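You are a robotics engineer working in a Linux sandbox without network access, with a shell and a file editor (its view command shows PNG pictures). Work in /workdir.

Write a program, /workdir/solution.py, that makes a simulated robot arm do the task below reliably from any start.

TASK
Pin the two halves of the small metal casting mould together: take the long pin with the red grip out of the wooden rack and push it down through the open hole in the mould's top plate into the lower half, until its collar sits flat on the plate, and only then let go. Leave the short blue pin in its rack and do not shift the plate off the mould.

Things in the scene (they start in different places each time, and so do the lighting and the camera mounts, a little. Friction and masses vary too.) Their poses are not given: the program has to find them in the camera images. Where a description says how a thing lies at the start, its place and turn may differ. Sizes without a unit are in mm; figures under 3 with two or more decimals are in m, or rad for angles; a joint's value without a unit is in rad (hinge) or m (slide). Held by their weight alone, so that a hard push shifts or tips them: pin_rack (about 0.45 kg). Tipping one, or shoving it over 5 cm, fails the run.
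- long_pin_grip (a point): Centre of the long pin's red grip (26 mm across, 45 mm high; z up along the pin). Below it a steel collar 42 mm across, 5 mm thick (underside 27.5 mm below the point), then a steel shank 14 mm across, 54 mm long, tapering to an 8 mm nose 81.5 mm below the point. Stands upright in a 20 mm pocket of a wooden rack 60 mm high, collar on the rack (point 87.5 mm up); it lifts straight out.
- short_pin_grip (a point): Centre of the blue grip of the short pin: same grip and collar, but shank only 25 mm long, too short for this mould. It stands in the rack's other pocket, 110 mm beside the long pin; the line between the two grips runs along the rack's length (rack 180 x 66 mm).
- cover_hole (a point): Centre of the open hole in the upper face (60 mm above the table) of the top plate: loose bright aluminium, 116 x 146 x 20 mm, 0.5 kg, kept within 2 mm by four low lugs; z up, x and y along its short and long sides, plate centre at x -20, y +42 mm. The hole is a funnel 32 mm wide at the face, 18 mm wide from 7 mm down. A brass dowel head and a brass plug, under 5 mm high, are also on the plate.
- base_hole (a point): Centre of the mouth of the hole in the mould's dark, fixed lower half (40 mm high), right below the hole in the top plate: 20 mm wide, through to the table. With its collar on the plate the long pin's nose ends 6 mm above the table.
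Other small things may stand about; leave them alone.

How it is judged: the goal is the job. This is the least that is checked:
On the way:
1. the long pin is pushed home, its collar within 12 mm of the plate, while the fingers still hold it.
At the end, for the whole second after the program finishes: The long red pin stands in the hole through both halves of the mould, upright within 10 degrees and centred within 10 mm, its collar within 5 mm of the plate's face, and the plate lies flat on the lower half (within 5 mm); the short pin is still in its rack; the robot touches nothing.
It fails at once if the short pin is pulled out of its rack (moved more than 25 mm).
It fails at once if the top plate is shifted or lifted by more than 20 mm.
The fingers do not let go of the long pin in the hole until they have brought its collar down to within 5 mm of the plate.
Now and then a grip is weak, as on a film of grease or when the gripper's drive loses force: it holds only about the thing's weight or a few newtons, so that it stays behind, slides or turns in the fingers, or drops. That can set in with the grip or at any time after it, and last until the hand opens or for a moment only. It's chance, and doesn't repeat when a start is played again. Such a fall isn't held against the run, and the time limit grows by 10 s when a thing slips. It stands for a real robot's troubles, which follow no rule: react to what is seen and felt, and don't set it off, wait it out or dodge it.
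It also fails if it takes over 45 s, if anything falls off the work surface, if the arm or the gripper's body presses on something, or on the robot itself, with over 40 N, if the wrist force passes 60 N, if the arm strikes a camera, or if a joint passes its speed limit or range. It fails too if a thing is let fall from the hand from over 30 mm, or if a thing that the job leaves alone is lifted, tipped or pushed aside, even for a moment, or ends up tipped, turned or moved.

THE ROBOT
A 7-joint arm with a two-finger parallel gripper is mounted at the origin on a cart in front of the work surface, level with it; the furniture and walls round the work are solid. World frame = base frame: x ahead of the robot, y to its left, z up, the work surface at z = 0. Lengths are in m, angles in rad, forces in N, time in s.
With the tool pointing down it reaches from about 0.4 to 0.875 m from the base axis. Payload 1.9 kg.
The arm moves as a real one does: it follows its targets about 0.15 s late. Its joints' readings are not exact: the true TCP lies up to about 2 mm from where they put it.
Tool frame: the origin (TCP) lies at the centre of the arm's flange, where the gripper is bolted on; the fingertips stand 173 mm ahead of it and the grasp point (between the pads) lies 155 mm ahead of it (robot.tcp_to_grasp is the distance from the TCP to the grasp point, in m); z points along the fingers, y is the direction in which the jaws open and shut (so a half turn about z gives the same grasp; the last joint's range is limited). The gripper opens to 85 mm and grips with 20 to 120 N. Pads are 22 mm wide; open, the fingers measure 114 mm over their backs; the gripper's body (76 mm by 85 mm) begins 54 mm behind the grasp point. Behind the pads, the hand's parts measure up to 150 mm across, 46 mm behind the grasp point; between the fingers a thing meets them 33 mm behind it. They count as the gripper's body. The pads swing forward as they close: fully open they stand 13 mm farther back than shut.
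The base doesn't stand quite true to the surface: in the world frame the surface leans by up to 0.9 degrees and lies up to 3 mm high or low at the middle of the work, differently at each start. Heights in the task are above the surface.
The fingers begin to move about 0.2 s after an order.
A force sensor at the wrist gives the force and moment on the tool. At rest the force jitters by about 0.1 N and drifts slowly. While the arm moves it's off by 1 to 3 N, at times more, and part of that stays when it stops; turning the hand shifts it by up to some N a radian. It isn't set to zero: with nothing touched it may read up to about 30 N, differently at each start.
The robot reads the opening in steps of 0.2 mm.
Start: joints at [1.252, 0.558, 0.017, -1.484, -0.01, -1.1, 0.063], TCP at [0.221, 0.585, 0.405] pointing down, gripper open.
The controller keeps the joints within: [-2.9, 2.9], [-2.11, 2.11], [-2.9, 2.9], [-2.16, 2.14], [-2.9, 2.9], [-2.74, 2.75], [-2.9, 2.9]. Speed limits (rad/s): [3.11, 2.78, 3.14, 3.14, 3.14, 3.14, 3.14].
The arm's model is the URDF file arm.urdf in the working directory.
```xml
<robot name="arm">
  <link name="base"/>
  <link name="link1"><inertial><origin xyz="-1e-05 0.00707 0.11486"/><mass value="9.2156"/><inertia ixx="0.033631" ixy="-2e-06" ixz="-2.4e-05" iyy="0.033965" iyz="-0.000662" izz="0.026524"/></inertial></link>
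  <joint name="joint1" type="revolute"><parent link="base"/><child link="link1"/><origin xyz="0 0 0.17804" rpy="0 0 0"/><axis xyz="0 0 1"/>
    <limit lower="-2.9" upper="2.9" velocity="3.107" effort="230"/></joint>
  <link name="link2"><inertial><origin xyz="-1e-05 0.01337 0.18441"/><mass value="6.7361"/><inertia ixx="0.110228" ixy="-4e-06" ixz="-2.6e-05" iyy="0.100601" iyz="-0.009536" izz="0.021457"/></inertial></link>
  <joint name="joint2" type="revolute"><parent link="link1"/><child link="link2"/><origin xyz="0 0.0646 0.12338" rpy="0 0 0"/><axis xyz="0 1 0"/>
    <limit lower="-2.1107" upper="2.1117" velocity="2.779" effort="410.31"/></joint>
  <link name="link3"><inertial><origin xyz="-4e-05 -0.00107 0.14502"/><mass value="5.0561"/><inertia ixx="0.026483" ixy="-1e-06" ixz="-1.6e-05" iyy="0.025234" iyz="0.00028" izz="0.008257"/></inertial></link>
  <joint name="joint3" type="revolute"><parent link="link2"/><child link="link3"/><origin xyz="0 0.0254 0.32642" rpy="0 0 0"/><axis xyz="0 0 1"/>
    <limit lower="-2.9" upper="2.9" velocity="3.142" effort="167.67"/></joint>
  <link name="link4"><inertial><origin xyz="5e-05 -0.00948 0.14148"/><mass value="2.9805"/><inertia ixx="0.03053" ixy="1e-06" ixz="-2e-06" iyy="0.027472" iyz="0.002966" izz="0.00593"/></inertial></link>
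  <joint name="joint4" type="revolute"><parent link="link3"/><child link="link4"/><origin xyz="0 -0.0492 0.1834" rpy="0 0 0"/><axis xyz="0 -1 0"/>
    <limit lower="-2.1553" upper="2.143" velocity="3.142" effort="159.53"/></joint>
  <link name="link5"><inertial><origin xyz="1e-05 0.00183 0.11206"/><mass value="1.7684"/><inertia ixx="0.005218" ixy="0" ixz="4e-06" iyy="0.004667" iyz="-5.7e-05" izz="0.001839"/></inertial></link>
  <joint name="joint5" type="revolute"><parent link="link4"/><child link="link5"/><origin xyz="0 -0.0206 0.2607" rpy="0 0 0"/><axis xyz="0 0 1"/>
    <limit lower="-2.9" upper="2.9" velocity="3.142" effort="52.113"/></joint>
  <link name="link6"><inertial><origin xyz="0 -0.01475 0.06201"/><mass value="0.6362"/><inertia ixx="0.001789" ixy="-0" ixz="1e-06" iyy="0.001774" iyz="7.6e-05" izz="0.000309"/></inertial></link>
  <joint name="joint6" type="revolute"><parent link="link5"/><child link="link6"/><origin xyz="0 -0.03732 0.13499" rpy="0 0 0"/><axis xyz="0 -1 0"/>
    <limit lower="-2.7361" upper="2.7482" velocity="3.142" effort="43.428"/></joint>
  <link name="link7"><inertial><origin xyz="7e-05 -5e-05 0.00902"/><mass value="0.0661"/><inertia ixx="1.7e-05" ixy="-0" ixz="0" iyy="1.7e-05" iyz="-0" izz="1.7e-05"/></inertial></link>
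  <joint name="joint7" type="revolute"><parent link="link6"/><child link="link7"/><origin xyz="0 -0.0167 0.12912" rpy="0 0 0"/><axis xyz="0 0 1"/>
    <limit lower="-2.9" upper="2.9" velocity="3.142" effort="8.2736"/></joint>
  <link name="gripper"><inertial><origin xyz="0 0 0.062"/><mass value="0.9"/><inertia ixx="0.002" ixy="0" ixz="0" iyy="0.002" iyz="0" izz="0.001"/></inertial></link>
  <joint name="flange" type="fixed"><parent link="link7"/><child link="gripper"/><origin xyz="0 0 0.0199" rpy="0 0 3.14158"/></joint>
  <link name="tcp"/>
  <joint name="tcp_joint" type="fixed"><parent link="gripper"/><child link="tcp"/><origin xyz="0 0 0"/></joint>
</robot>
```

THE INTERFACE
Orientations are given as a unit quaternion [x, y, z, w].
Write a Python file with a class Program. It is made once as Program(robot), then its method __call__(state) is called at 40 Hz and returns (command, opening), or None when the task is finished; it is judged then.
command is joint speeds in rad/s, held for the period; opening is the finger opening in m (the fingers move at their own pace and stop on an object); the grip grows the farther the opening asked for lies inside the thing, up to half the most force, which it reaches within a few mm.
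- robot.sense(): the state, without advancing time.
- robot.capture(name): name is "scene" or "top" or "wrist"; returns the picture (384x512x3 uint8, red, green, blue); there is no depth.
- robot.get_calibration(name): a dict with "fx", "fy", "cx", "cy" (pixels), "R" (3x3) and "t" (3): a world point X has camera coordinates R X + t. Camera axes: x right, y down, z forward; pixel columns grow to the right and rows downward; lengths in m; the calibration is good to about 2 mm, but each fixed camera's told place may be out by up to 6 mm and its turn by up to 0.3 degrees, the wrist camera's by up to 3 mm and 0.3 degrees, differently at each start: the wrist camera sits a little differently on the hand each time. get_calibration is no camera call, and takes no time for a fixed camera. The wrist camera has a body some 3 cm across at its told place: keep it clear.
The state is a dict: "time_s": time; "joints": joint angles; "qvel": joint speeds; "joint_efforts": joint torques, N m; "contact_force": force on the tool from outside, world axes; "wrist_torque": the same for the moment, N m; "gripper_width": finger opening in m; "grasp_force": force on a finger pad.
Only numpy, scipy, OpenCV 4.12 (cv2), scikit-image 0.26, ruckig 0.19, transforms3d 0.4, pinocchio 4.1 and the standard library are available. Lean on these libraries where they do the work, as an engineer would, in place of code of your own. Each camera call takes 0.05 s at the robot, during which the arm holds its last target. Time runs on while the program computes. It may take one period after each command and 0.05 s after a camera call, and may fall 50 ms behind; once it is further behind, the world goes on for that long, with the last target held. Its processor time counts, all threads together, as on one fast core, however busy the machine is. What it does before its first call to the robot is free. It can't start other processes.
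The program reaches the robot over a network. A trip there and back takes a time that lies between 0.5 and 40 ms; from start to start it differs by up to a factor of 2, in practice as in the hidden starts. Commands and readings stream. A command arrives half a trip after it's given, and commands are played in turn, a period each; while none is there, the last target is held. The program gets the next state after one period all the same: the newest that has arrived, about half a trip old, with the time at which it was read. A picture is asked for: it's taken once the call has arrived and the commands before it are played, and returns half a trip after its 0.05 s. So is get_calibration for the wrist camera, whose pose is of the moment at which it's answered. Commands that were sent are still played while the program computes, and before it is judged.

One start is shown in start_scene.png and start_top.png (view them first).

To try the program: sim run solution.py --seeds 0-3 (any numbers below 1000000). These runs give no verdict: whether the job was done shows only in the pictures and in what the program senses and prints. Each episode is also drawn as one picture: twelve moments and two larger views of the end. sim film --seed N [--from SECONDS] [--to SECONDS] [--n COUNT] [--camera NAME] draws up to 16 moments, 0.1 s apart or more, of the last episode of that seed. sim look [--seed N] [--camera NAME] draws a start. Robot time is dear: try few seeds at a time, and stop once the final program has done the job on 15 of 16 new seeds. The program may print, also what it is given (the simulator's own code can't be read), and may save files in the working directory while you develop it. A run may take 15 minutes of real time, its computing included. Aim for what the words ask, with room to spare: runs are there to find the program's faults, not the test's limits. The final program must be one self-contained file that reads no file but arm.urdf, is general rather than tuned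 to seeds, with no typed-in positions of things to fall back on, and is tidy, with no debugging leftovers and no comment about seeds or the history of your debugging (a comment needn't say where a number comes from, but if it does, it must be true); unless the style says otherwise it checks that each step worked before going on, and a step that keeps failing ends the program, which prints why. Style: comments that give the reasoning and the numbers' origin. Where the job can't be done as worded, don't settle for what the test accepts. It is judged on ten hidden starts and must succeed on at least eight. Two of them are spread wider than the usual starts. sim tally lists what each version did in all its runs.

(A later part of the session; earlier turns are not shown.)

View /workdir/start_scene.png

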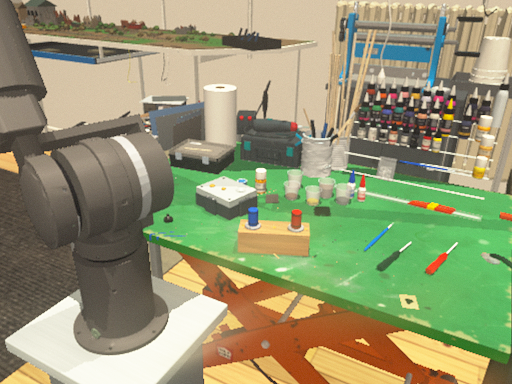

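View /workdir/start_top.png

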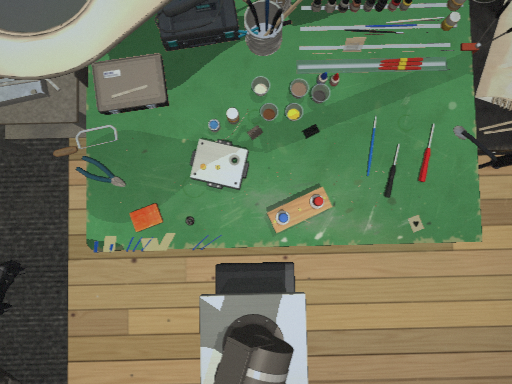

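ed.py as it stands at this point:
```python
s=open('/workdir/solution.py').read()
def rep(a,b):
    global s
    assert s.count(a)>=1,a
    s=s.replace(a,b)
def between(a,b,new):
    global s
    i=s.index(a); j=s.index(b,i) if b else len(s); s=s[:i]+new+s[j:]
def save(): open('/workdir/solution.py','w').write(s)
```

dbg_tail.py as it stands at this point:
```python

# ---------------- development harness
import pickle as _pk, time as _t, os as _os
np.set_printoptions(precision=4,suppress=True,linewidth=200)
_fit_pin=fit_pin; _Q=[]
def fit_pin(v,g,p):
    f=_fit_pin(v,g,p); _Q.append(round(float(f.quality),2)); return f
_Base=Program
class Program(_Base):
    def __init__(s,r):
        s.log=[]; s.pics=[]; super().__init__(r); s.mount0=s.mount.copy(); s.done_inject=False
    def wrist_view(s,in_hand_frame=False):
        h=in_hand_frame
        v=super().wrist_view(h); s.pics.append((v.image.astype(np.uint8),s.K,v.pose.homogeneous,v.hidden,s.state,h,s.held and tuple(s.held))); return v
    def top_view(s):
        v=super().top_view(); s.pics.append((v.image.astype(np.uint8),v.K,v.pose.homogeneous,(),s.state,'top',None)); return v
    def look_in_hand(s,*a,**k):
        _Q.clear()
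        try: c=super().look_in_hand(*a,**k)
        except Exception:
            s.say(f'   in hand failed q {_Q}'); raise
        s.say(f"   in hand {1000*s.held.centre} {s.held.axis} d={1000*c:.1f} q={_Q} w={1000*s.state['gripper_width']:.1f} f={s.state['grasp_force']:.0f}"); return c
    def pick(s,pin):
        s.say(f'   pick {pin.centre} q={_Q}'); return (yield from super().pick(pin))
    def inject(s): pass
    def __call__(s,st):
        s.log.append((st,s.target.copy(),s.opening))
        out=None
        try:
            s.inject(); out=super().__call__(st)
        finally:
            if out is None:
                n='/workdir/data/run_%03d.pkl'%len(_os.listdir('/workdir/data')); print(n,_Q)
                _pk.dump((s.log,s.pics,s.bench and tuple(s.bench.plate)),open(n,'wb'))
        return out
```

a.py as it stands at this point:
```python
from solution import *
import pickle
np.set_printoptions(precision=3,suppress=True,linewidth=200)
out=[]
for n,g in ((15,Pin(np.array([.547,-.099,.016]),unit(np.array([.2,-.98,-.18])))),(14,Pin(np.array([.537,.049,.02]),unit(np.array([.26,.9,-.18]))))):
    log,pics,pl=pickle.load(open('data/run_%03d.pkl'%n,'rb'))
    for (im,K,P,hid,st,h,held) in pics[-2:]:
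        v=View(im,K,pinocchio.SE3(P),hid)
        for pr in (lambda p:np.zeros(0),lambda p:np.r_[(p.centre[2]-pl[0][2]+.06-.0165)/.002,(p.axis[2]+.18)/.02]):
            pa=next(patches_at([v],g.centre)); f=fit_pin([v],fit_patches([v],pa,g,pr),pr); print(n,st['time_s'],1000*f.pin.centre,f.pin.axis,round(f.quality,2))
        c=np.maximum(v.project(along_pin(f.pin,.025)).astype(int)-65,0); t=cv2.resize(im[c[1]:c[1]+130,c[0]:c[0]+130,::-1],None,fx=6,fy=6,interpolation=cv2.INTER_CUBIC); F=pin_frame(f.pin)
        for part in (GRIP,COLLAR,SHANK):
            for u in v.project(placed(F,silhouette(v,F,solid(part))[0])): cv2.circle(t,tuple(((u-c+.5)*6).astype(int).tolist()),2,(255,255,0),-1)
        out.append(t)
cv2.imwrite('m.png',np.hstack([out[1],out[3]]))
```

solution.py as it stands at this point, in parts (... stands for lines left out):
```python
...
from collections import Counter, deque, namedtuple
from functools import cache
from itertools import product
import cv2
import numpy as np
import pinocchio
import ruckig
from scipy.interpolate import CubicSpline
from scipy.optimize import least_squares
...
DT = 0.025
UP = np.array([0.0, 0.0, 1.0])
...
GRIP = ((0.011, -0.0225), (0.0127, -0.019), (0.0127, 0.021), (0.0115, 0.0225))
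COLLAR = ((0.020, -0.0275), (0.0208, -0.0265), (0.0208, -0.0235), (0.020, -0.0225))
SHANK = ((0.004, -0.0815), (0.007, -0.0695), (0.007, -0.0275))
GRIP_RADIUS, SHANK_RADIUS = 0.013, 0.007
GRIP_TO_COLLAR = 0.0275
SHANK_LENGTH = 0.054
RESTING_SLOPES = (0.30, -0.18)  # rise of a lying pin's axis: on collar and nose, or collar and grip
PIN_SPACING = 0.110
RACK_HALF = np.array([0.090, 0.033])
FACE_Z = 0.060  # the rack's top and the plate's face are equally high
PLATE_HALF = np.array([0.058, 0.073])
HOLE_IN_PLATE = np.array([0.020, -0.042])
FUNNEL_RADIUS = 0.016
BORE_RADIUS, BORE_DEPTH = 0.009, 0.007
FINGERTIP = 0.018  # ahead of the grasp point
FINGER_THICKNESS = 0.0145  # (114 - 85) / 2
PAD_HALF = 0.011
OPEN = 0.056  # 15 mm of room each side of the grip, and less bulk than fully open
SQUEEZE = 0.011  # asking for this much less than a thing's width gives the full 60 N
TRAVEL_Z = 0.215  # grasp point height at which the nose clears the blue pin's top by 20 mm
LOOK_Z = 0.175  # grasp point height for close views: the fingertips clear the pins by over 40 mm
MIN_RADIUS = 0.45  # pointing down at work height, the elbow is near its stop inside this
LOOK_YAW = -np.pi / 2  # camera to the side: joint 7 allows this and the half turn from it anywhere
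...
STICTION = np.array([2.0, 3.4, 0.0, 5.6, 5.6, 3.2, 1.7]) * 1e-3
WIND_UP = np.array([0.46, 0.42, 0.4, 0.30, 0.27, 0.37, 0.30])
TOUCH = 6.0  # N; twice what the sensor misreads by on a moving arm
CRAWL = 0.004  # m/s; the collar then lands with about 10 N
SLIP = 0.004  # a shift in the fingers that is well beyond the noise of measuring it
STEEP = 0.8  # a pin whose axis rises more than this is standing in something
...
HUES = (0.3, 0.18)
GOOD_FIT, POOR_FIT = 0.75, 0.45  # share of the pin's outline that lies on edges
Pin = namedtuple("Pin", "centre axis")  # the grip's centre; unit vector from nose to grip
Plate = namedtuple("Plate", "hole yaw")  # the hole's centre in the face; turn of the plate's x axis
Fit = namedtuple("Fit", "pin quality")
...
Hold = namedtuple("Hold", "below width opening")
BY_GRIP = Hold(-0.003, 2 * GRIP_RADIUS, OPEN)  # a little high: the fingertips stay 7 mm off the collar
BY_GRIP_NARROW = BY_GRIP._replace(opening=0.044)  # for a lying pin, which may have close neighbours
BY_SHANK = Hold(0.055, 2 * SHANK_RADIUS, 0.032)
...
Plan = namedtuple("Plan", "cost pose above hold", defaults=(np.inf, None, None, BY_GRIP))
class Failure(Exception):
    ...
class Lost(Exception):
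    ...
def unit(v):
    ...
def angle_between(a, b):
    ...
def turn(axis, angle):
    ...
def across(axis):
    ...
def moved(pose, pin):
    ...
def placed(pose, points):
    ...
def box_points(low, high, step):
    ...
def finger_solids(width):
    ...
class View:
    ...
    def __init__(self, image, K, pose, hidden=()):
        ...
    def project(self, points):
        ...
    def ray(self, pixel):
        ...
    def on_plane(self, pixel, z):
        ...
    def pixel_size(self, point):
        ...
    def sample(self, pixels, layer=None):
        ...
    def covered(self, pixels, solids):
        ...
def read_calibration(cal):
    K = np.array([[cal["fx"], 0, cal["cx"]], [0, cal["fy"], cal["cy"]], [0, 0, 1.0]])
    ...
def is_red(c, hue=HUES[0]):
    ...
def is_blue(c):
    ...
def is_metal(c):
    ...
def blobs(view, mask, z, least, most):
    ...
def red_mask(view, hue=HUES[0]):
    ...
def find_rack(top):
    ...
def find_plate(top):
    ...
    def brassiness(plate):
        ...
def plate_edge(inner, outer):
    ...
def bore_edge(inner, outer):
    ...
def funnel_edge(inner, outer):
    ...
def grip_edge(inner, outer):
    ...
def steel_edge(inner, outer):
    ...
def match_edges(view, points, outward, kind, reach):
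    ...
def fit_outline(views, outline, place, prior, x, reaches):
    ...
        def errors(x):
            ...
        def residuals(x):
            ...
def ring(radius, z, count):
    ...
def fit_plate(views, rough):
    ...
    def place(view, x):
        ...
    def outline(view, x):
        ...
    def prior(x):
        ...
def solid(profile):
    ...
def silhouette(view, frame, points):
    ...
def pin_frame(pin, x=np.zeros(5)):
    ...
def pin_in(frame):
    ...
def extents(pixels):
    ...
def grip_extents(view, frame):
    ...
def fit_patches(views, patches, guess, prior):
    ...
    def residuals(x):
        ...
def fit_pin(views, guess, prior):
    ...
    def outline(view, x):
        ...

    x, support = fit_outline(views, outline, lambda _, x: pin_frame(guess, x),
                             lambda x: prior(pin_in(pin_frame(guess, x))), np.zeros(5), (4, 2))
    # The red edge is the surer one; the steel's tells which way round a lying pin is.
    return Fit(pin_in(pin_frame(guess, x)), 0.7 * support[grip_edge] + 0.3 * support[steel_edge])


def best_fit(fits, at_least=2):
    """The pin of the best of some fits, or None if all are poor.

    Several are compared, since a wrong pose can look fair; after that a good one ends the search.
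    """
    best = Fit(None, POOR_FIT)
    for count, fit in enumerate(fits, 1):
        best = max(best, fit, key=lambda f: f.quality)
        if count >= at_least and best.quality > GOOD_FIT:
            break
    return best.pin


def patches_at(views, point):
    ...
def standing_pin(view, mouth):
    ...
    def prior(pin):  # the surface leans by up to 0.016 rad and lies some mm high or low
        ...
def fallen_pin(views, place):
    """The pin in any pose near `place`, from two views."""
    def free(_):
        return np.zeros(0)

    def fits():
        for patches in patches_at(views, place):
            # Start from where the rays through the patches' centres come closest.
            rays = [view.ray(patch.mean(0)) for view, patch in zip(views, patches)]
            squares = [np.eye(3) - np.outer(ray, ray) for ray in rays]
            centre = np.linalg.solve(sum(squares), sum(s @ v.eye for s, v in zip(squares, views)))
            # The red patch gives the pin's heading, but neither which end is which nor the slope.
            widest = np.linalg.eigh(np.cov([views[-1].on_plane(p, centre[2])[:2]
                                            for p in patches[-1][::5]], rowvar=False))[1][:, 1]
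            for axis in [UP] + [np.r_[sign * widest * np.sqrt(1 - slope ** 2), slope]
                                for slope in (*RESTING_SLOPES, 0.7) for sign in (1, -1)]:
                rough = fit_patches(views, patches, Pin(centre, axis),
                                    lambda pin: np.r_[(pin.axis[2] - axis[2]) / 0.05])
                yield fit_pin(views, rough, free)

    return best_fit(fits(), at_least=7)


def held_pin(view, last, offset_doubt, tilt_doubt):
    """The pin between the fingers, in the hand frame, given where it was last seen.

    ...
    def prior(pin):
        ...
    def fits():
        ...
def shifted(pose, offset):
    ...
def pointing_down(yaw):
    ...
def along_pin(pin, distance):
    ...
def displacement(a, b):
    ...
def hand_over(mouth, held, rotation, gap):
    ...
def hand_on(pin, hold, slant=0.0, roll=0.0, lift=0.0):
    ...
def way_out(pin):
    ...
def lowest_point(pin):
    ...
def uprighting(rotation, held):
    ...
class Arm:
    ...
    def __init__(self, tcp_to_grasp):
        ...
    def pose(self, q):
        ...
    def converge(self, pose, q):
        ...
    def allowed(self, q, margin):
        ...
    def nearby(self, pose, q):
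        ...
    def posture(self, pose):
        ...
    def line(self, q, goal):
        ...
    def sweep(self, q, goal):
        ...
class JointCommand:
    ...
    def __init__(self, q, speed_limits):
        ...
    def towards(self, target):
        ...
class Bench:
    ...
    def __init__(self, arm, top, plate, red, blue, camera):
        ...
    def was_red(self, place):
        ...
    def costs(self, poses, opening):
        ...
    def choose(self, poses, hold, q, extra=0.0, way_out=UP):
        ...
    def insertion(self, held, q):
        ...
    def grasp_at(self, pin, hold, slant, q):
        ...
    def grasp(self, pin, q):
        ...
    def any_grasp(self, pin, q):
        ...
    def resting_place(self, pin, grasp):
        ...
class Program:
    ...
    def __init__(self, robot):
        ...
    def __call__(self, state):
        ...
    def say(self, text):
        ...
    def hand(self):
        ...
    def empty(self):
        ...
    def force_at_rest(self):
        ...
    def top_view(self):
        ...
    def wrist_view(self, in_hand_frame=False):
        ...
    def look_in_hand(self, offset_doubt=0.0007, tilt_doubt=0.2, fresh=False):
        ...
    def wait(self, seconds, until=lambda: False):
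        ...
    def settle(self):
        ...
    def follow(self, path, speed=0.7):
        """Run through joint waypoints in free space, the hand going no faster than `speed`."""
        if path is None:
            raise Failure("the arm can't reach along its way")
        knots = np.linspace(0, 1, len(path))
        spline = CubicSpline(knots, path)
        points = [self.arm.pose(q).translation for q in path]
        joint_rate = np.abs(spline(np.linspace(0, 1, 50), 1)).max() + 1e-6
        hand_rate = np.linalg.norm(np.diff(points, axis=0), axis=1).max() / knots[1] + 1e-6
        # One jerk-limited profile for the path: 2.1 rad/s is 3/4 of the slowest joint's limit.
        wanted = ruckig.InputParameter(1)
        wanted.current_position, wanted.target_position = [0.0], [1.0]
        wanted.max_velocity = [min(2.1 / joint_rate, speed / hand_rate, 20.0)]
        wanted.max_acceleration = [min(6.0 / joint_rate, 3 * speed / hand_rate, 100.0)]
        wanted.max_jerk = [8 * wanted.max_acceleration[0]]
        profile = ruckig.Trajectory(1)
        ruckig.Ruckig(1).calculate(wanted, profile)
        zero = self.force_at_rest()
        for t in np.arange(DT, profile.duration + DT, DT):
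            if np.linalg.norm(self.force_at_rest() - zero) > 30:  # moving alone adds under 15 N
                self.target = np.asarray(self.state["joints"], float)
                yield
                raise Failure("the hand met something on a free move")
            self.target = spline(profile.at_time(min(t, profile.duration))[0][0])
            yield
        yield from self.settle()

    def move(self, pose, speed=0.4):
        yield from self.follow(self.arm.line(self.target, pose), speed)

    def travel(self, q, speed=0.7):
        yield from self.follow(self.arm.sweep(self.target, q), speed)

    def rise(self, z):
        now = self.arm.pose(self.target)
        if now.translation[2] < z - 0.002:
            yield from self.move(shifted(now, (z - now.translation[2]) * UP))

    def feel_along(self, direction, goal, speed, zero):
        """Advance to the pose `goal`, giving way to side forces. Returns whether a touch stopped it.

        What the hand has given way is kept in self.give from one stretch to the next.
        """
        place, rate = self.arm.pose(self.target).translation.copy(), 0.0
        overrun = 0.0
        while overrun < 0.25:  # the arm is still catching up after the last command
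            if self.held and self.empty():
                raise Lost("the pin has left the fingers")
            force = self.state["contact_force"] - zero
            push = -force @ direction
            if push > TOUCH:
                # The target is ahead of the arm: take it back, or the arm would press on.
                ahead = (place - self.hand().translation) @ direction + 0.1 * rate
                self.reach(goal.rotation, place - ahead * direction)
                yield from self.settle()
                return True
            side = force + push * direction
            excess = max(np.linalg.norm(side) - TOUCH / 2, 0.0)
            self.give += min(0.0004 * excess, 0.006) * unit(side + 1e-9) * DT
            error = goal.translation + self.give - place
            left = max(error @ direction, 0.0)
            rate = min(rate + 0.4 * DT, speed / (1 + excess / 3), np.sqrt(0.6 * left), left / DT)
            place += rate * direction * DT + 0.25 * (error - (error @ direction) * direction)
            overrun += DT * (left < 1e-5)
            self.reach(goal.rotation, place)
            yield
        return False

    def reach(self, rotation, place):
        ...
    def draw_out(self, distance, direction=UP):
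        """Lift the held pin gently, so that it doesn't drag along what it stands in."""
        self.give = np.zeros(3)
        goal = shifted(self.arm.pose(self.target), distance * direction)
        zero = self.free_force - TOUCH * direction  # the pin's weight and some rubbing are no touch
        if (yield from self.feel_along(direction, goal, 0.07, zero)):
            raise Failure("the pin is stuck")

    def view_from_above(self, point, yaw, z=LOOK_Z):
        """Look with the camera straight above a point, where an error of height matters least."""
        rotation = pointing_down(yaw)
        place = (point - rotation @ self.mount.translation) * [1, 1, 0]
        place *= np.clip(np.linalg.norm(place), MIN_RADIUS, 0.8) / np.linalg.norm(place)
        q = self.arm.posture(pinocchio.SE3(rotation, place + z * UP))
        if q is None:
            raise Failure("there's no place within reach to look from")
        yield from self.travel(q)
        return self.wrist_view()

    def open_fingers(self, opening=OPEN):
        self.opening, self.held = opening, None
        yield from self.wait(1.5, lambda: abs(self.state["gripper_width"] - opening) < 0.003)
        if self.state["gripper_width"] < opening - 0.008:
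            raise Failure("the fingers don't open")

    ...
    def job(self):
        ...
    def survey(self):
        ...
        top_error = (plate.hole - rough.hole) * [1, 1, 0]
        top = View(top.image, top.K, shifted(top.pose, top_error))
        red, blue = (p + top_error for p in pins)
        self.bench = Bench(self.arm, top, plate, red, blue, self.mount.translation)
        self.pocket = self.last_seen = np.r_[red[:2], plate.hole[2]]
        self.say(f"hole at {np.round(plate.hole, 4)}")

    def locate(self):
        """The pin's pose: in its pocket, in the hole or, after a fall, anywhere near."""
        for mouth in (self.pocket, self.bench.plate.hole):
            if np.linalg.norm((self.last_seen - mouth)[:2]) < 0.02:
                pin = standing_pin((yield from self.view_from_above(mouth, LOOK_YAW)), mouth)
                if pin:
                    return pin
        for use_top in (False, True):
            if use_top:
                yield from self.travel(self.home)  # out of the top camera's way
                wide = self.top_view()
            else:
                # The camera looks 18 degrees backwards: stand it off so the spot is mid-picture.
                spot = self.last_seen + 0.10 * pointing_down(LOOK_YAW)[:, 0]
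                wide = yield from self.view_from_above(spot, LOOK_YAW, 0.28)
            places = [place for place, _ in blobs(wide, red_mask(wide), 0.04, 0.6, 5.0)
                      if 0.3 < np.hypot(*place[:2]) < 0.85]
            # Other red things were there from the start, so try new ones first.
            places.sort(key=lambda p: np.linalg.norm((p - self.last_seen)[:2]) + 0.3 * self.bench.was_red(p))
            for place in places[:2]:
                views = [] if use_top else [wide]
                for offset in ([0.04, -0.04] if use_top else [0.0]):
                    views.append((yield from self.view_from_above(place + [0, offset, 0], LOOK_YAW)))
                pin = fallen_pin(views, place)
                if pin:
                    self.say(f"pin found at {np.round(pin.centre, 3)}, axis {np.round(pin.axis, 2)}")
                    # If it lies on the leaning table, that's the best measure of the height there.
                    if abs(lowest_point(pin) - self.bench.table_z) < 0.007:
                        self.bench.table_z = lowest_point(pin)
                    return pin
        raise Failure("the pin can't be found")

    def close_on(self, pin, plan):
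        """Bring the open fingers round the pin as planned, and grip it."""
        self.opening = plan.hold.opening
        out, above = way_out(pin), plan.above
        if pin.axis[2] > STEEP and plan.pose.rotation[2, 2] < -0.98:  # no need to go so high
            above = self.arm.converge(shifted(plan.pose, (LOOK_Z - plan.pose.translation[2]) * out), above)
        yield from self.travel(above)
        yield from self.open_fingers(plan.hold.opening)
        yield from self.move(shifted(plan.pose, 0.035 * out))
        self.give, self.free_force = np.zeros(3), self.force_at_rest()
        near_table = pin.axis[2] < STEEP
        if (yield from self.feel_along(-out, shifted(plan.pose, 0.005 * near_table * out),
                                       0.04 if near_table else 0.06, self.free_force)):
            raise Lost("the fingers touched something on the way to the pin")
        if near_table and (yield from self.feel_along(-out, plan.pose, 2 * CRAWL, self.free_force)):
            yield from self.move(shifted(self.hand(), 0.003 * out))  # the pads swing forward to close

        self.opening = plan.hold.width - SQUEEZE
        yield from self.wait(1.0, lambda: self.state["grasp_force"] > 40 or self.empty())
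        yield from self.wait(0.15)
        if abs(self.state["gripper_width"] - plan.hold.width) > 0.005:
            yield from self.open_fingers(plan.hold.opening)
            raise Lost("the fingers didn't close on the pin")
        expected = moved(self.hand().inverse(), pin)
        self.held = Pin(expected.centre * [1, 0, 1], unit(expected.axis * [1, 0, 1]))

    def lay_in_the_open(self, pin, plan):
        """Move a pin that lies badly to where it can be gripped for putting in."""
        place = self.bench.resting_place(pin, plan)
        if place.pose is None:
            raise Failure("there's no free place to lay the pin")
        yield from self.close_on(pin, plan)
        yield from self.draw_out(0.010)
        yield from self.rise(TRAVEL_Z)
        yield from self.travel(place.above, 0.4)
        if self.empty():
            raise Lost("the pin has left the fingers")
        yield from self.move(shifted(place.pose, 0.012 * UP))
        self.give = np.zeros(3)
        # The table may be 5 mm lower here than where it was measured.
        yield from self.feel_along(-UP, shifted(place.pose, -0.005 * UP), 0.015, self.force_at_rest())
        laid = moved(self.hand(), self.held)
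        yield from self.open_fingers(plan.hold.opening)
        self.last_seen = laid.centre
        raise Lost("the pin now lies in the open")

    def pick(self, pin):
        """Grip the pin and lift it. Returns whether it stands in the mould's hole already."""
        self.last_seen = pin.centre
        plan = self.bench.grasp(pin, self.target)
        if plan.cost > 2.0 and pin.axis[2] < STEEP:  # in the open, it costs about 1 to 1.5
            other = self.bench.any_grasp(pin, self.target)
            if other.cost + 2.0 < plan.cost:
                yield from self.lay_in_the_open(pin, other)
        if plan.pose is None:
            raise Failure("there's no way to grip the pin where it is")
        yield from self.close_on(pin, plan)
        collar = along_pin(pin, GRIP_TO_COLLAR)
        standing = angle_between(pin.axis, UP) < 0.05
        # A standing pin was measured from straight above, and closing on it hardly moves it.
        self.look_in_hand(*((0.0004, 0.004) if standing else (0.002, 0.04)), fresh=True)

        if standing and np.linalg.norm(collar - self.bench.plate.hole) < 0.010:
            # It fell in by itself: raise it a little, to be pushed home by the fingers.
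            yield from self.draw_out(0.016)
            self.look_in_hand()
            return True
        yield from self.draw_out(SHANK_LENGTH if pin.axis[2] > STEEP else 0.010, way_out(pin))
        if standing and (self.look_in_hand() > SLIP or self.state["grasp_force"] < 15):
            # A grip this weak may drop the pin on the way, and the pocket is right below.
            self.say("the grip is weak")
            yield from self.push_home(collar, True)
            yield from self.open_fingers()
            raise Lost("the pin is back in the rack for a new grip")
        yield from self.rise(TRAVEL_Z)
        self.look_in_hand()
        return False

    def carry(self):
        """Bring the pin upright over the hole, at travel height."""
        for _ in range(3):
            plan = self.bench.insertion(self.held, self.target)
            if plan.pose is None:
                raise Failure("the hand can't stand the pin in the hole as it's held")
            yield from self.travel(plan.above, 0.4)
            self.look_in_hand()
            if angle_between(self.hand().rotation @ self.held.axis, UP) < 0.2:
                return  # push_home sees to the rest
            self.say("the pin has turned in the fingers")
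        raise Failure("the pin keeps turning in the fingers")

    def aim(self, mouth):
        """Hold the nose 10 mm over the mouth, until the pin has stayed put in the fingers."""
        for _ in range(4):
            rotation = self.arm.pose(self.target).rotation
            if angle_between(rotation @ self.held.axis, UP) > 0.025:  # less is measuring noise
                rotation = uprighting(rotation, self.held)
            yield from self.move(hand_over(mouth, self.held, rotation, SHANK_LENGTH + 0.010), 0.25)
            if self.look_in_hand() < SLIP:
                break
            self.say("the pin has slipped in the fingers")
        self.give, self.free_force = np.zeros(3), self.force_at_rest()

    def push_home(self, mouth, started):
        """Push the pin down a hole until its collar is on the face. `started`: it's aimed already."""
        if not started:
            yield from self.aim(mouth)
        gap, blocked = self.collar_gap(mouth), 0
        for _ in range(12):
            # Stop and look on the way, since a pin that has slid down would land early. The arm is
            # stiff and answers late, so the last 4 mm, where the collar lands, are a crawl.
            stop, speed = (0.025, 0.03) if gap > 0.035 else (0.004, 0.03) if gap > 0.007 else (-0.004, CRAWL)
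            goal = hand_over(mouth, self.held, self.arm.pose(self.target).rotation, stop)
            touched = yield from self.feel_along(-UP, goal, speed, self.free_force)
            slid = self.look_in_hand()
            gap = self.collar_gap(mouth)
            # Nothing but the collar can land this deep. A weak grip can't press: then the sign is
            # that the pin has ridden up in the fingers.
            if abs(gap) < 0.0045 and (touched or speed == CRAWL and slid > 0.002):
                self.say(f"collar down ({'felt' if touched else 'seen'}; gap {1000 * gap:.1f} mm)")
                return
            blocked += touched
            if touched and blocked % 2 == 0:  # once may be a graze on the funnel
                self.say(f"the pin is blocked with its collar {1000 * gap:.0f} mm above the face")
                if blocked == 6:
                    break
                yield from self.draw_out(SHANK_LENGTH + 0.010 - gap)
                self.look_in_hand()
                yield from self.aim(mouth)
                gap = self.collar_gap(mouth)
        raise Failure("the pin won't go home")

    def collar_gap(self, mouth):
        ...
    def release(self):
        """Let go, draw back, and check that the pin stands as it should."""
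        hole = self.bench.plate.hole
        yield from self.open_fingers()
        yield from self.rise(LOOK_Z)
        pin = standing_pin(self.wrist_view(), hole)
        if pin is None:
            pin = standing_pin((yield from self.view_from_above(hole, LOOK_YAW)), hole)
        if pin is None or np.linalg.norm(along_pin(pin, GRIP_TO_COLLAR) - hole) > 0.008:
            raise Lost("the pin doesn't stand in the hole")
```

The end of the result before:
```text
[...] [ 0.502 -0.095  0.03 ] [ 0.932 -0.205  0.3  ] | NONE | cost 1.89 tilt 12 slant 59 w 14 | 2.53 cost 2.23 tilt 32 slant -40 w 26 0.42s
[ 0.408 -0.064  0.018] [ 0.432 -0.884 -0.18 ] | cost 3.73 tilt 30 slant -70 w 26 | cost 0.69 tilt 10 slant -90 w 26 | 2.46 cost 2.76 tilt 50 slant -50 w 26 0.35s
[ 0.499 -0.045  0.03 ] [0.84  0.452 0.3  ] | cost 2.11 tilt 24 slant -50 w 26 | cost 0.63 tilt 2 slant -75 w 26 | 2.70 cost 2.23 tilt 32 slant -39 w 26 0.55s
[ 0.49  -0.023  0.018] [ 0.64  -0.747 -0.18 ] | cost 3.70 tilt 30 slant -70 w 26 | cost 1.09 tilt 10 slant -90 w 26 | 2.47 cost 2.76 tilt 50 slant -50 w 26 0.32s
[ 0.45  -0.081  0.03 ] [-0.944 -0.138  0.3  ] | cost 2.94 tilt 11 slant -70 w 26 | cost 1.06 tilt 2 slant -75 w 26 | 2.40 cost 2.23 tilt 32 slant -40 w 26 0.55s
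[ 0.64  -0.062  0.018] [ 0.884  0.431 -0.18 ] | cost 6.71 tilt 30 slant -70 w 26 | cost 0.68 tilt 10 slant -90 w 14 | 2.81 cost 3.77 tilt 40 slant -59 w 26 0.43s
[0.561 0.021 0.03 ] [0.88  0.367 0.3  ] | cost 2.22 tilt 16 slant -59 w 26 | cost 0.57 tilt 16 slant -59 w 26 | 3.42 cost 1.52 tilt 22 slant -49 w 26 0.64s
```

```bash
cd /workdir; python - <<'E'
from ed import *
rep("plan.cost > 2.0 and pin.axis[2] < STEEP:  # in the open, it costs about 1 to 1.5","plan.cost > 3.5 and pin.axis[2] < STEEP:  # in the open, a lying pin costs 1.5 to 3")
rep("other.cost + 2.0 < plan.cost","other.cost + 3.0 < plan.cost")
save()
E
sed -i 's/        s.say(f.   pick {pin.centre} q={_Q}.); return (yield from super().pick(pin))/&\n    def close_on(s,pin,plan):\n        h=moved(plan.pose.inverse(),pin); s.say(f"   grasp cost {plan.cost:.2f} tilt {np.degrees(np.arccos(-plan.pose.rotation[2,2])):.0f} held {1000*h.centre} {h.axis} w {plan.hold.width}"); return (yield from super().close_on(pin,plan))/' dbg_tail.py
(cat solution.py dbg_tail.py; echo "DROP_DELAY=0.3"; cat drop_tail.py) > drop.py; sim run drop.py --seeds 11-12 | grep -v "d=0.0 q=\[0.[789]"
```

```text
seed 11: stopped at 45.00 s: out of time (45.0 s, 1.18 s of it while the program computed)
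  peaks (forces smoothed over 0.04 s; joint_speed as a share of its limit): {'wrist_N': 16.68, 'joint_speed': 0.65}
  printed:
      5.5 s  hole at [ 0.4446 -0.2872  0.0575]
      7.2 s     pick [0.4905 0.1515 0.0827] q=[1.0, 1.0]
      7.2 s     grasp cost 0.15 tilt 0 held [0. 0. 3.] [ 0.  0. -1.] w 0.026
     10.6 s     in hand [0.821  0.3143 3.7388] [-0.0023  0.0016 -1.    ] d=0.5 q=[0.87, 0.85] w=24.8 f=59
     14.7 s     in hand failed q []
     14.7 s  the pin has left the fingers; starting again
     16.8 s  pin found at [ 0.538 -0.096  0.012], axis [ 0.13 -0.98 -0.12]
     16.8 s     pick [ 0.5384 -0.096   0.0116] q=[0.54, 0.68, 0.76, 0.61, 0.96, 0.52, 0.65]
     16.8 s     grasp cost 0.41 tilt 8 held [-52.0906   0.      18.0988] [-0.9659  0.      0.2588] w 0.014
     28.7 s  the pin now lies in the open; starting again
     33.3 s  pin found at [ 0.498 -0.049  0.011], axis [ 0.08 -0.99 -0.15]
     33.3 s     pick [ 0.4976 -0.0494  0.0114] q=[0.54, 0.68, 0.76, 0.61, 0.96, 0.52, 0.65, 0.51, 0.65, 0.76, 0.63, 0.94, 0.52, 0.69]
     33.3 s     grasp cost 2.75 tilt 39 held [-2.9019 -0.     11.0263] [-0.866 -0.    -0.5  ] w 0.026
     40.2 s     in hand [-2.6046  0.3907 11.3967] [-0.8759 -0.0038 -0.4824] d=2.2 q=[0.93, 0.93] w=23.9 f=60
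seed 12: stopped at 45.00 s: out of time (45.0 s, 2.04 s of it while the program computed)
  peaks (forces smoothed over 0.04 s; joint_speed as a share of its limit): {'wrist_N': 10.72, 'joint_speed': 0.65}
  printed:
      5.1 s  hole at [0.4817 0.0791 0.0621]
      6.5 s     pick [ 0.5229 -0.1568  0.0894] q=[0.92, 0.92]
      6.5 s     grasp cost 0.10 tilt 0 held [0. 0. 3.] [ 0.  0. -1.] w 0.026
      9.8 s     in hand [0.0195 0.5012 1.2942] [ 0.0004  0.0023 -1.    ] d=2.5 q=[0.84, 0.82] w=24.8 f=59
     13.4 s     in hand failed q []
     13.4 s  the pin has left the fingers; starting again
     15.6 s  pin found at [0.598 0.07  0.016], axis [0.97 0.2  0.09]
     15.6 s     pick [0.5977 0.0698 0.016 ] q=[0.48, 0.53, 0.71, 0.61, 0.61, 0.52, 0.49, 0.46, 0.47, 0.69, 0.61, 0.61, 0.51, 0.51]
     15.6 s     grasp cost 1.87 tilt 5 held [-3.  0. 11.] [ 1. -0. -0.] w 0.026
     28.3 s  the pin now lies in the open; starting again
     31.6 s  pin found at [ 0.412 -0.281  0.018], axis [ 0.27 -0.95 -0.16]
     31.6 s     pick [ 0.4124 -0.2812  0.0183] q=[0.48, 0.53, 0.71, 0.61, 0.61, 0.52, 0.49, 0.46, 0.47, 0.69, 0.61, 0.61, 0.51, 0.51, 0.61, 0.66, 0.74, 0.71, 0.91, 0.58, 0.73]
     31.6 s     grasp cost 3.50 tilt 39 held [-2.9019  0.     11.0263] [-0.866 -0.    -0.5  ] w 0.026
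     38.3 s     in hand [-3.1177  0.8646 11.1485] [-0.8688 -0.003  -0.4952] d=1.5 q=[0.96, 0.96] w=23.6 f=60
seed 11 drawn, picture: /workdir/pics/film_18_11.png
seed 12 drawn, picture: /workdir/pics/film_18_12.png
2 run
```

```bash
cd /workdir; sim film --seed 12 --from 13 --to 45 --n 16 --camera scene; cat > a.py <<'E'
from solution import *
import pickle,glob
np.set_printoptions(precision=2,suppress=True,linewidth=200)
print(sorted(glob.glob('data/*'))[-3:])
E
python a.py
python - <<'E'
s=open('/workdir/dbg_tail.py').read()
s=s.replace("    def inject(s): pass","""    def follow(s,path,speed=0.7):
        t=s.state['time_s']; yield from super().follow(path,speed)
        if VERBOSE: s.say(f"      follow {s.state['time_s']-t:.2f}s dq {np.round(path[-1]-path[0],2)}")
    def feel_along(s,*a):
        t=s.state['time_s']; r=yield from super().feel_along(*a)
        if VERBOSE or r: s.say(f"      feel {s.state['time_s']-t:.2f}s {r} {s.state['contact_force']-a[3]}")
        return r
    def inject(s): pass""").replace("_Base=Program","_Base=Program; VERBOSE=False").replace("if out is None:","if out is None or 44.8<st['time_s']<44.83:")
open('/workdir/dbg_tail.py','w').write(s)
E
```

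```text
picture: /workdir/pics/part_1_12.png
['data/run_013.pkl', 'data/run_014.pkl', 'data/run_015.pkl']
```

View /workdir/pics/part_1_12.png

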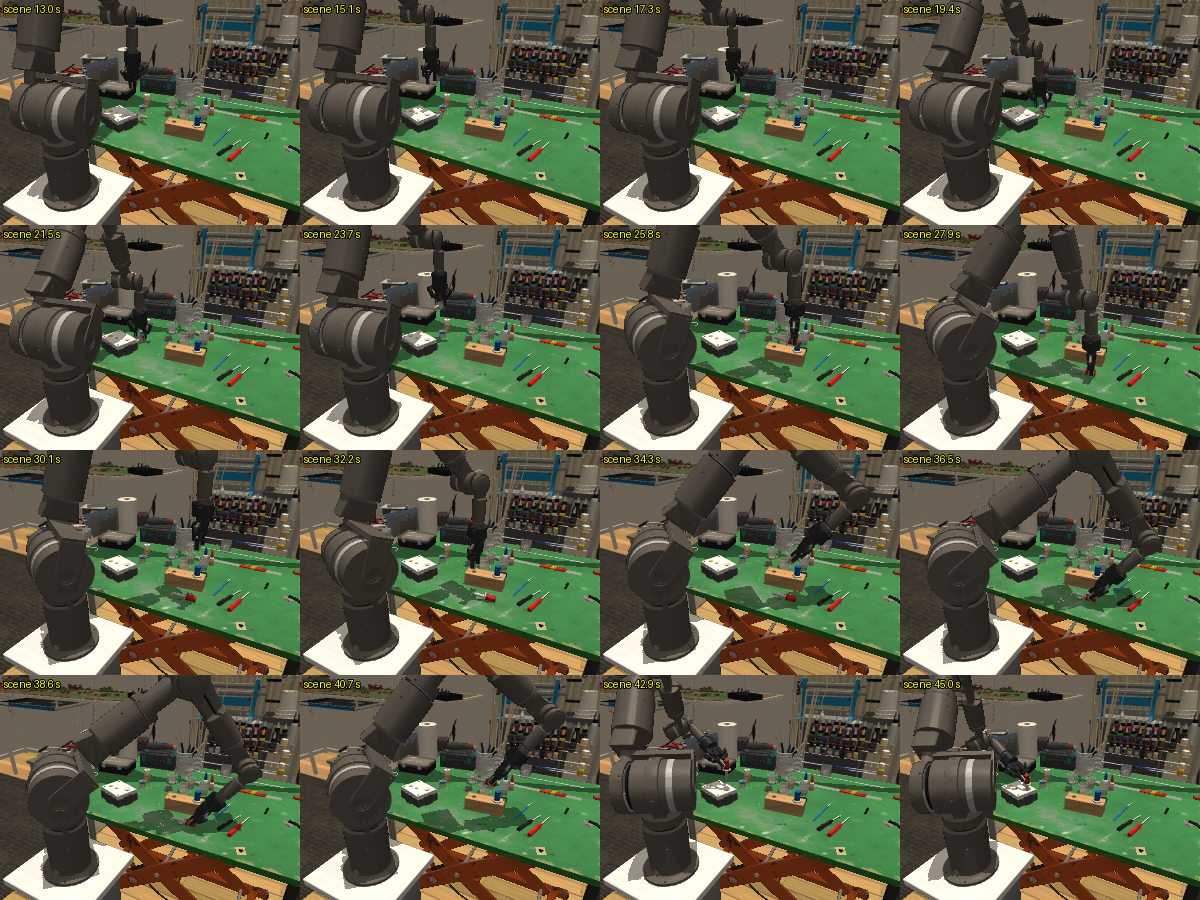

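```bash
cd /workdir; python - <<'E'
from ed import *
rep('''            self.target = spline(profile.at_time(min(t, profile.duration))[0][0])
            yield
        yield from self.settle()
''','''            self.target = spline(profile.at_time(min(t, profile.duration))[0][0])
            yield
''')
between("        joint_rate = np.abs(spline","        wanted.max_jerk",'''        joint_rate = np.max(np.abs(spline(np.linspace(0, 1, 50), 1)) / self.arm.model.velocityLimit) + 1e-6
        hand_rate = np.linalg.norm(np.diff(points, axis=0), axis=1).max() / knots[1] + 1e-6
        # One jerk-limited profile for the whole path, at 3/4 of the joints' speed limits at most.
        wanted = ruckig.InputParameter(1)
        wanted.current_position, wanted.target_position = [0.0], [1.0]
        wanted.max_velocity = [min(0.75 / joint_rate, speed / hand_rate, 20.0)]
        wanted.max_acceleration = [3 * wanted.max_velocity[0]]
''')
between("    def view_from_above","    def open_fingers",'''    def view_from_above(self, point, yaw=None, z=LOOK_Z, ahead=0.0):
        """Look with the camera straight above a point, where an error of height matters least.

        Without a yaw the hand keeps its own, if joint 7 allows. `ahead` stands the camera off.
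        """
        x_axis = self.arm.pose(self.target).rotation[:, 0]
        for angle in (np.arctan2(x_axis[1], x_axis[0]), LOOK_YAW) if yaw is None else (yaw,):
            rotation = pointing_down(angle)
            place = (point - rotation @ (self.mount.translation - [ahead, 0, 0])) * [1, 1, 0]
            radius = np.linalg.norm(place)
            q = self.arm.posture(pinocchio.SE3(rotation, place * np.clip(radius, MIN_RADIUS, 0.8) / radius + z * UP))
            if q is not None and (radius > MIN_RADIUS - 0.03 or angle in (yaw, LOOK_YAW)):
                yield from self.travel(q)
                yield from self.settle()
                return self.wrist_view()
        raise Failure("there's no place within reach to look from")

    def zero_force(self):
        """Come to rest, touching nothing, and take the sensor's reading as zero."""
        yield from self.settle()
        self.give, self.free_force = np.zeros(3), self.force_at_rest()

''')
rep("def feel_along(self, direction, goal, speed, zero):","def feel_along(self, direction, goal, speed, limit=TOUCH):")
rep('''self.state["contact_force"] - zero
            push''','''self.state["contact_force"] - self.free_force
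            push''')
rep("if push > TOUCH:","if push > limit:")
rep('''        zero = self.free_force - TOUCH * direction  # the pin's weight and some rubbing are no touch
        if (yield from self.feel_along(direction, goal, 0.07, zero)):''','''        if (yield from self.feel_along(direction, goal, 0.07, 2.5 * TOUCH)):  # allows for some rubbing''')
rep("goal, speed, self.free_force)","goal, speed)")
between("        yield from self.open_fingers(plan.hold.opening)\n        yield from self.move(shifted(plan.pose, 0.035","            yield from self.move(shifted(self.hand(), 0.003",'''        yield from self.open_fingers(plan.hold.opening)
        yield from self.move(shifted(plan.pose, 0.035 * out), 0.5)
        yield from self.zero_force()
        near_table = pin.axis[2] < STEEP  # then the last 5 mm go slowly, as the fingertips may land
        if (yield from self.feel_along(-out, shifted(plan.pose, 0.005 * near_table * out), 0.06)):
            raise Lost("the fingers touched something on the way to the pin")
        if near_table and (yield from self.feel_along(-out, plan.pose, 3 * CRAWL)):
''')
between("        yield from self.move(shifted(place.pose, 0.012","    def pick(self",'''        yield from self.move(shifted(place.pose, 0.008 * UP), 0.5)
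        yield from self.zero_force()
        # The table may be 5 mm lower here than where it was measured.
        yield from self.feel_along(-UP, shifted(place.pose, -0.005 * UP), 3 * CRAWL)
        self.last_seen = moved(self.hand(), self.held).centre
        yield from self.open_fingers(plan.hold.opening)
        yield from self.rise(LOOK_Z)
        self.opening = OPEN
        yield from self.settle()
        pin = self.lying_pin([self.wrist_view()], self.last_seen)
        if pin is None:
            raise Lost("the pin isn't where it was laid")
        yield from self.rise(TRAVEL_Z)
        return pin

''')
rep('''can be gripped for putting in."""''','''can be gripped for putting in. Returns its new pose."""''')
rep('''                yield from self.lay_in_the_open(pin, other)
''','''                self.say("the pin lies badly; moving it into the open first")
                pin = yield from self.lay_in_the_open(pin, other)
                plan = self.bench.grasp(pin, self.target)
''')
between("    def locate(self","    def close_on",'''    def locate(self):
        """The pin's pose: in its pocket, in the hole or, after a fall, anywhere near."""
        for mouth in (self.pocket, self.bench.plate.hole):
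            if np.linalg.norm((self.last_seen - mouth)[:2]) < 0.02:
                pin = standing_pin((yield from self.view_from_above(mouth)), mouth)
                if pin:
                    return pin
        for use_top in (False, True):
            if use_top:
                yield from self.travel(self.home)  # out of the top camera's way
                yield from self.settle()
                wide = self.top_view()
            else:  # the camera looks 18 degrees backwards, so stand off to have the spot mid-picture
                wide = yield from self.view_from_above(self.last_seen, z=0.28, ahead=0.10)
            places = [place for place, _ in blobs(wide, red_mask(wide), 0.04, 0.6, 5.0)
                      if 0.3 < np.hypot(*place[:2]) < 0.85]
            # Other red things were there from the start, so try new ones first.
            places.sort(key=lambda p: (self.bench.was_red(p), np.linalg.norm(p - self.last_seen)))
            for place in places[:2]:
                close = yield from self.view_from_above(place)
                # One view is less sure of the height, but holds if the pin has rolled on since.
                pin = None if use_top else self.lying_pin([wide, close], place)
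                pin = pin or self.lying_pin([close], place)
                if pin:
                    return pin
        raise Failure("the pin can't be found")

    def lying_pin(self, views, place):
        pin = fallen_pin(views, place)
        if pin:
            self.say(f"pin found at {np.round(pin.centre, 3)}, axis {np.round(pin.axis, 2)}")
            # If it lies on the leaning table, that's the best measure of the table's height there.
            if abs(lowest_point(pin) - self.bench.table_z) < 0.007:
                self.bench.table_z = lowest_point(pin)
        return pin

''')
rep('''    """The pin in any pose near `place`, from two views."""''','''    """The pin in any pose near `place`."""''')
between("            # Start from where the rays","            # The red patch gives",'''            # Start from the point on the rays through the patches that's nearest to `place`.
            rays = [view.ray(patch.mean(0)) for view, patch in zip(views, patches)]
            centre = np.mean([v.eye + (place - v.eye) @ ray * ray for v, ray in zip(views, rays)], 0)
''')
rep("    return best_fit(fits(), at_least=7)","    return best_fit(fits(), at_least=7, poor=0.65)  # other red things can reach the usual bar")
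rep("def best_fit(fits, at_least=2):","def best_fit(fits, at_least=2, poor=POOR_FIT):"); rep("Fit(None, POOR_FIT)","Fit(None, poor)")
rep("angle_between(self.hand().rotation @ self.held.axis, UP) < 0.2","angle_between(self.arm.pose(self.target).rotation @ self.held.axis, UP) < 0.2")
rep("        self.give, self.free_force = np.zeros(3), self.force_at_rest()\n\n    def push_home","        yield from self.zero_force()\n\n    def push_home")
rep('''        yield from self.rise(LOOK_Z)
        pin = standing_pin''','''        yield from self.rise(LOOK_Z)
        yield from self.settle()
        pin = standing_pin''')
rep("self.view_from_above(hole, LOOK_YAW)","self.view_from_above(hole)")
rep("self.move(shifted(now, (z - now.translation[2]) * UP))","self.move(shifted(now, (z - now.translation[2]) * UP), 0.5)")
rep("def move(self, pose, speed=0.4)","def move(self, pose, speed)"); rep("0.003 * out))  # the pads","0.003 * out), 0.05)  # the pads")
rep("self.travel(plan.above, 0.4)","self.travel(plan.above, 0.5)");rep("self.travel(place.above, 0.4)","self.travel(place.above, 0.5)")
save()
E
sed -i "s/s.state\['contact_force'\]-a\[3\]/s.state['contact_force']-s.free_force/" dbg_tail.py
python t5.py | grep Pin
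cat > a.py <<'E'
from solution import *
import pickle
np.set_printoptions(precision=3,suppress=True,linewidth=200)
V=lambda p:View(p[0],p[1],pinocchio.SE3(p[2]),p[3])
import solution; fp=solution.fit_pin; Q=[]
def f(*a): r=fp(*a); Q.append(round(float(r.quality),2)); return r
solution.fit_pin=f
for n,place in ((15,[.547,-.099,.04]),(14,[.537,.049,.04])):
    log,pics,pl=pickle.load(open('data/run_%03d.pkl'%n,'rb'))
    for k in (-1,-2): Q.clear(); print(fallen_pin([V(pics[k])],np.array(place)),Q)
    for p in pics[1:4]+pics[-2:]:
        v=V(p)
        for pl,_ in blobs(v,red_mask(v),.04,.6,5): Q.clear(); print('  ',pl,fallen_pin([v],pl),max(Q,default=0))
E
python a.py
```

```text
Pin(centre=array([ 0.547, -0.098,  0.012]), axis=array([ 0.198, -0.972, -0.124])) -0.005994664350504974 -0.0024605604446919505 0.5324485301971436
Pin(centre=array([0.537, 0.05 , 0.03 ]), axis=array([0.3  , 0.905, 0.302])) 0.0018148991847782119 0.002120844617617107 0.45728588104248047
Pin(centre=array([ 0.547, -0.098,  0.011]), axis=array([ 0.199, -0.971, -0.135])) [0.3, 0.69, 0.83, 0.57, 0.97, 0.53, 0.6]
Pin(centre=array([ 0.546, -0.097,  0.011]), axis=array([ 0.198, -0.968, -0.157])) [0.62, 0.69, 0.9, 0.7, 0.98, 0.59, 0.68]
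   [ 0.445 -0.394  0.04 ] None 0.16
   [0.491 0.152 0.04 ] Pin(centre=array([0.491, 0.151, 0.082]), axis=array([0.001, 0.001, 1.   ])) 1.0
   [ 0.545 -0.102  0.04 ] Pin(centre=array([ 0.546, -0.097,  0.011]), axis=array([ 0.198, -0.968, -0.157])) 0.98
   [ 0.547 -0.101  0.04 ] Pin(centre=array([ 0.547, -0.098,  0.011]), axis=array([ 0.199, -0.971, -0.135])) 0.97
Pin(centre=array([0.537, 0.05 , 0.029]), axis=array([0.3  , 0.907, 0.297])) [0.67, 1.0, 0.67, 0.78, 0.69, 0.85, 0.66]
Pin(centre=array([0.537, 0.051, 0.028]), axis=array([0.3  , 0.906, 0.297])) [0.74, 0.99, 0.67, 0.97, 0.74, 0.93, 0.62]
   [0.412 0.278 0.04 ] None 0.21
   [ 0.524 -0.158  0.04 ] Pin(centre=array([ 0.523, -0.157,  0.089]), axis=array([-0.014,  0.002,  1.   ])) 0.97
   [0.537 0.047 0.04 ] Pin(centre=array([0.537, 0.051, 0.028]), axis=array([0.3  , 0.906, 0.297])) 0.99
   [0.411 0.243 0.04 ] None 0.22
   [0.537 0.048 0.04 ] Pin(centre=array([0.537, 0.05 , 0.029]), axis=array([0.3  , 0.907, 0.297])) 1.0
```

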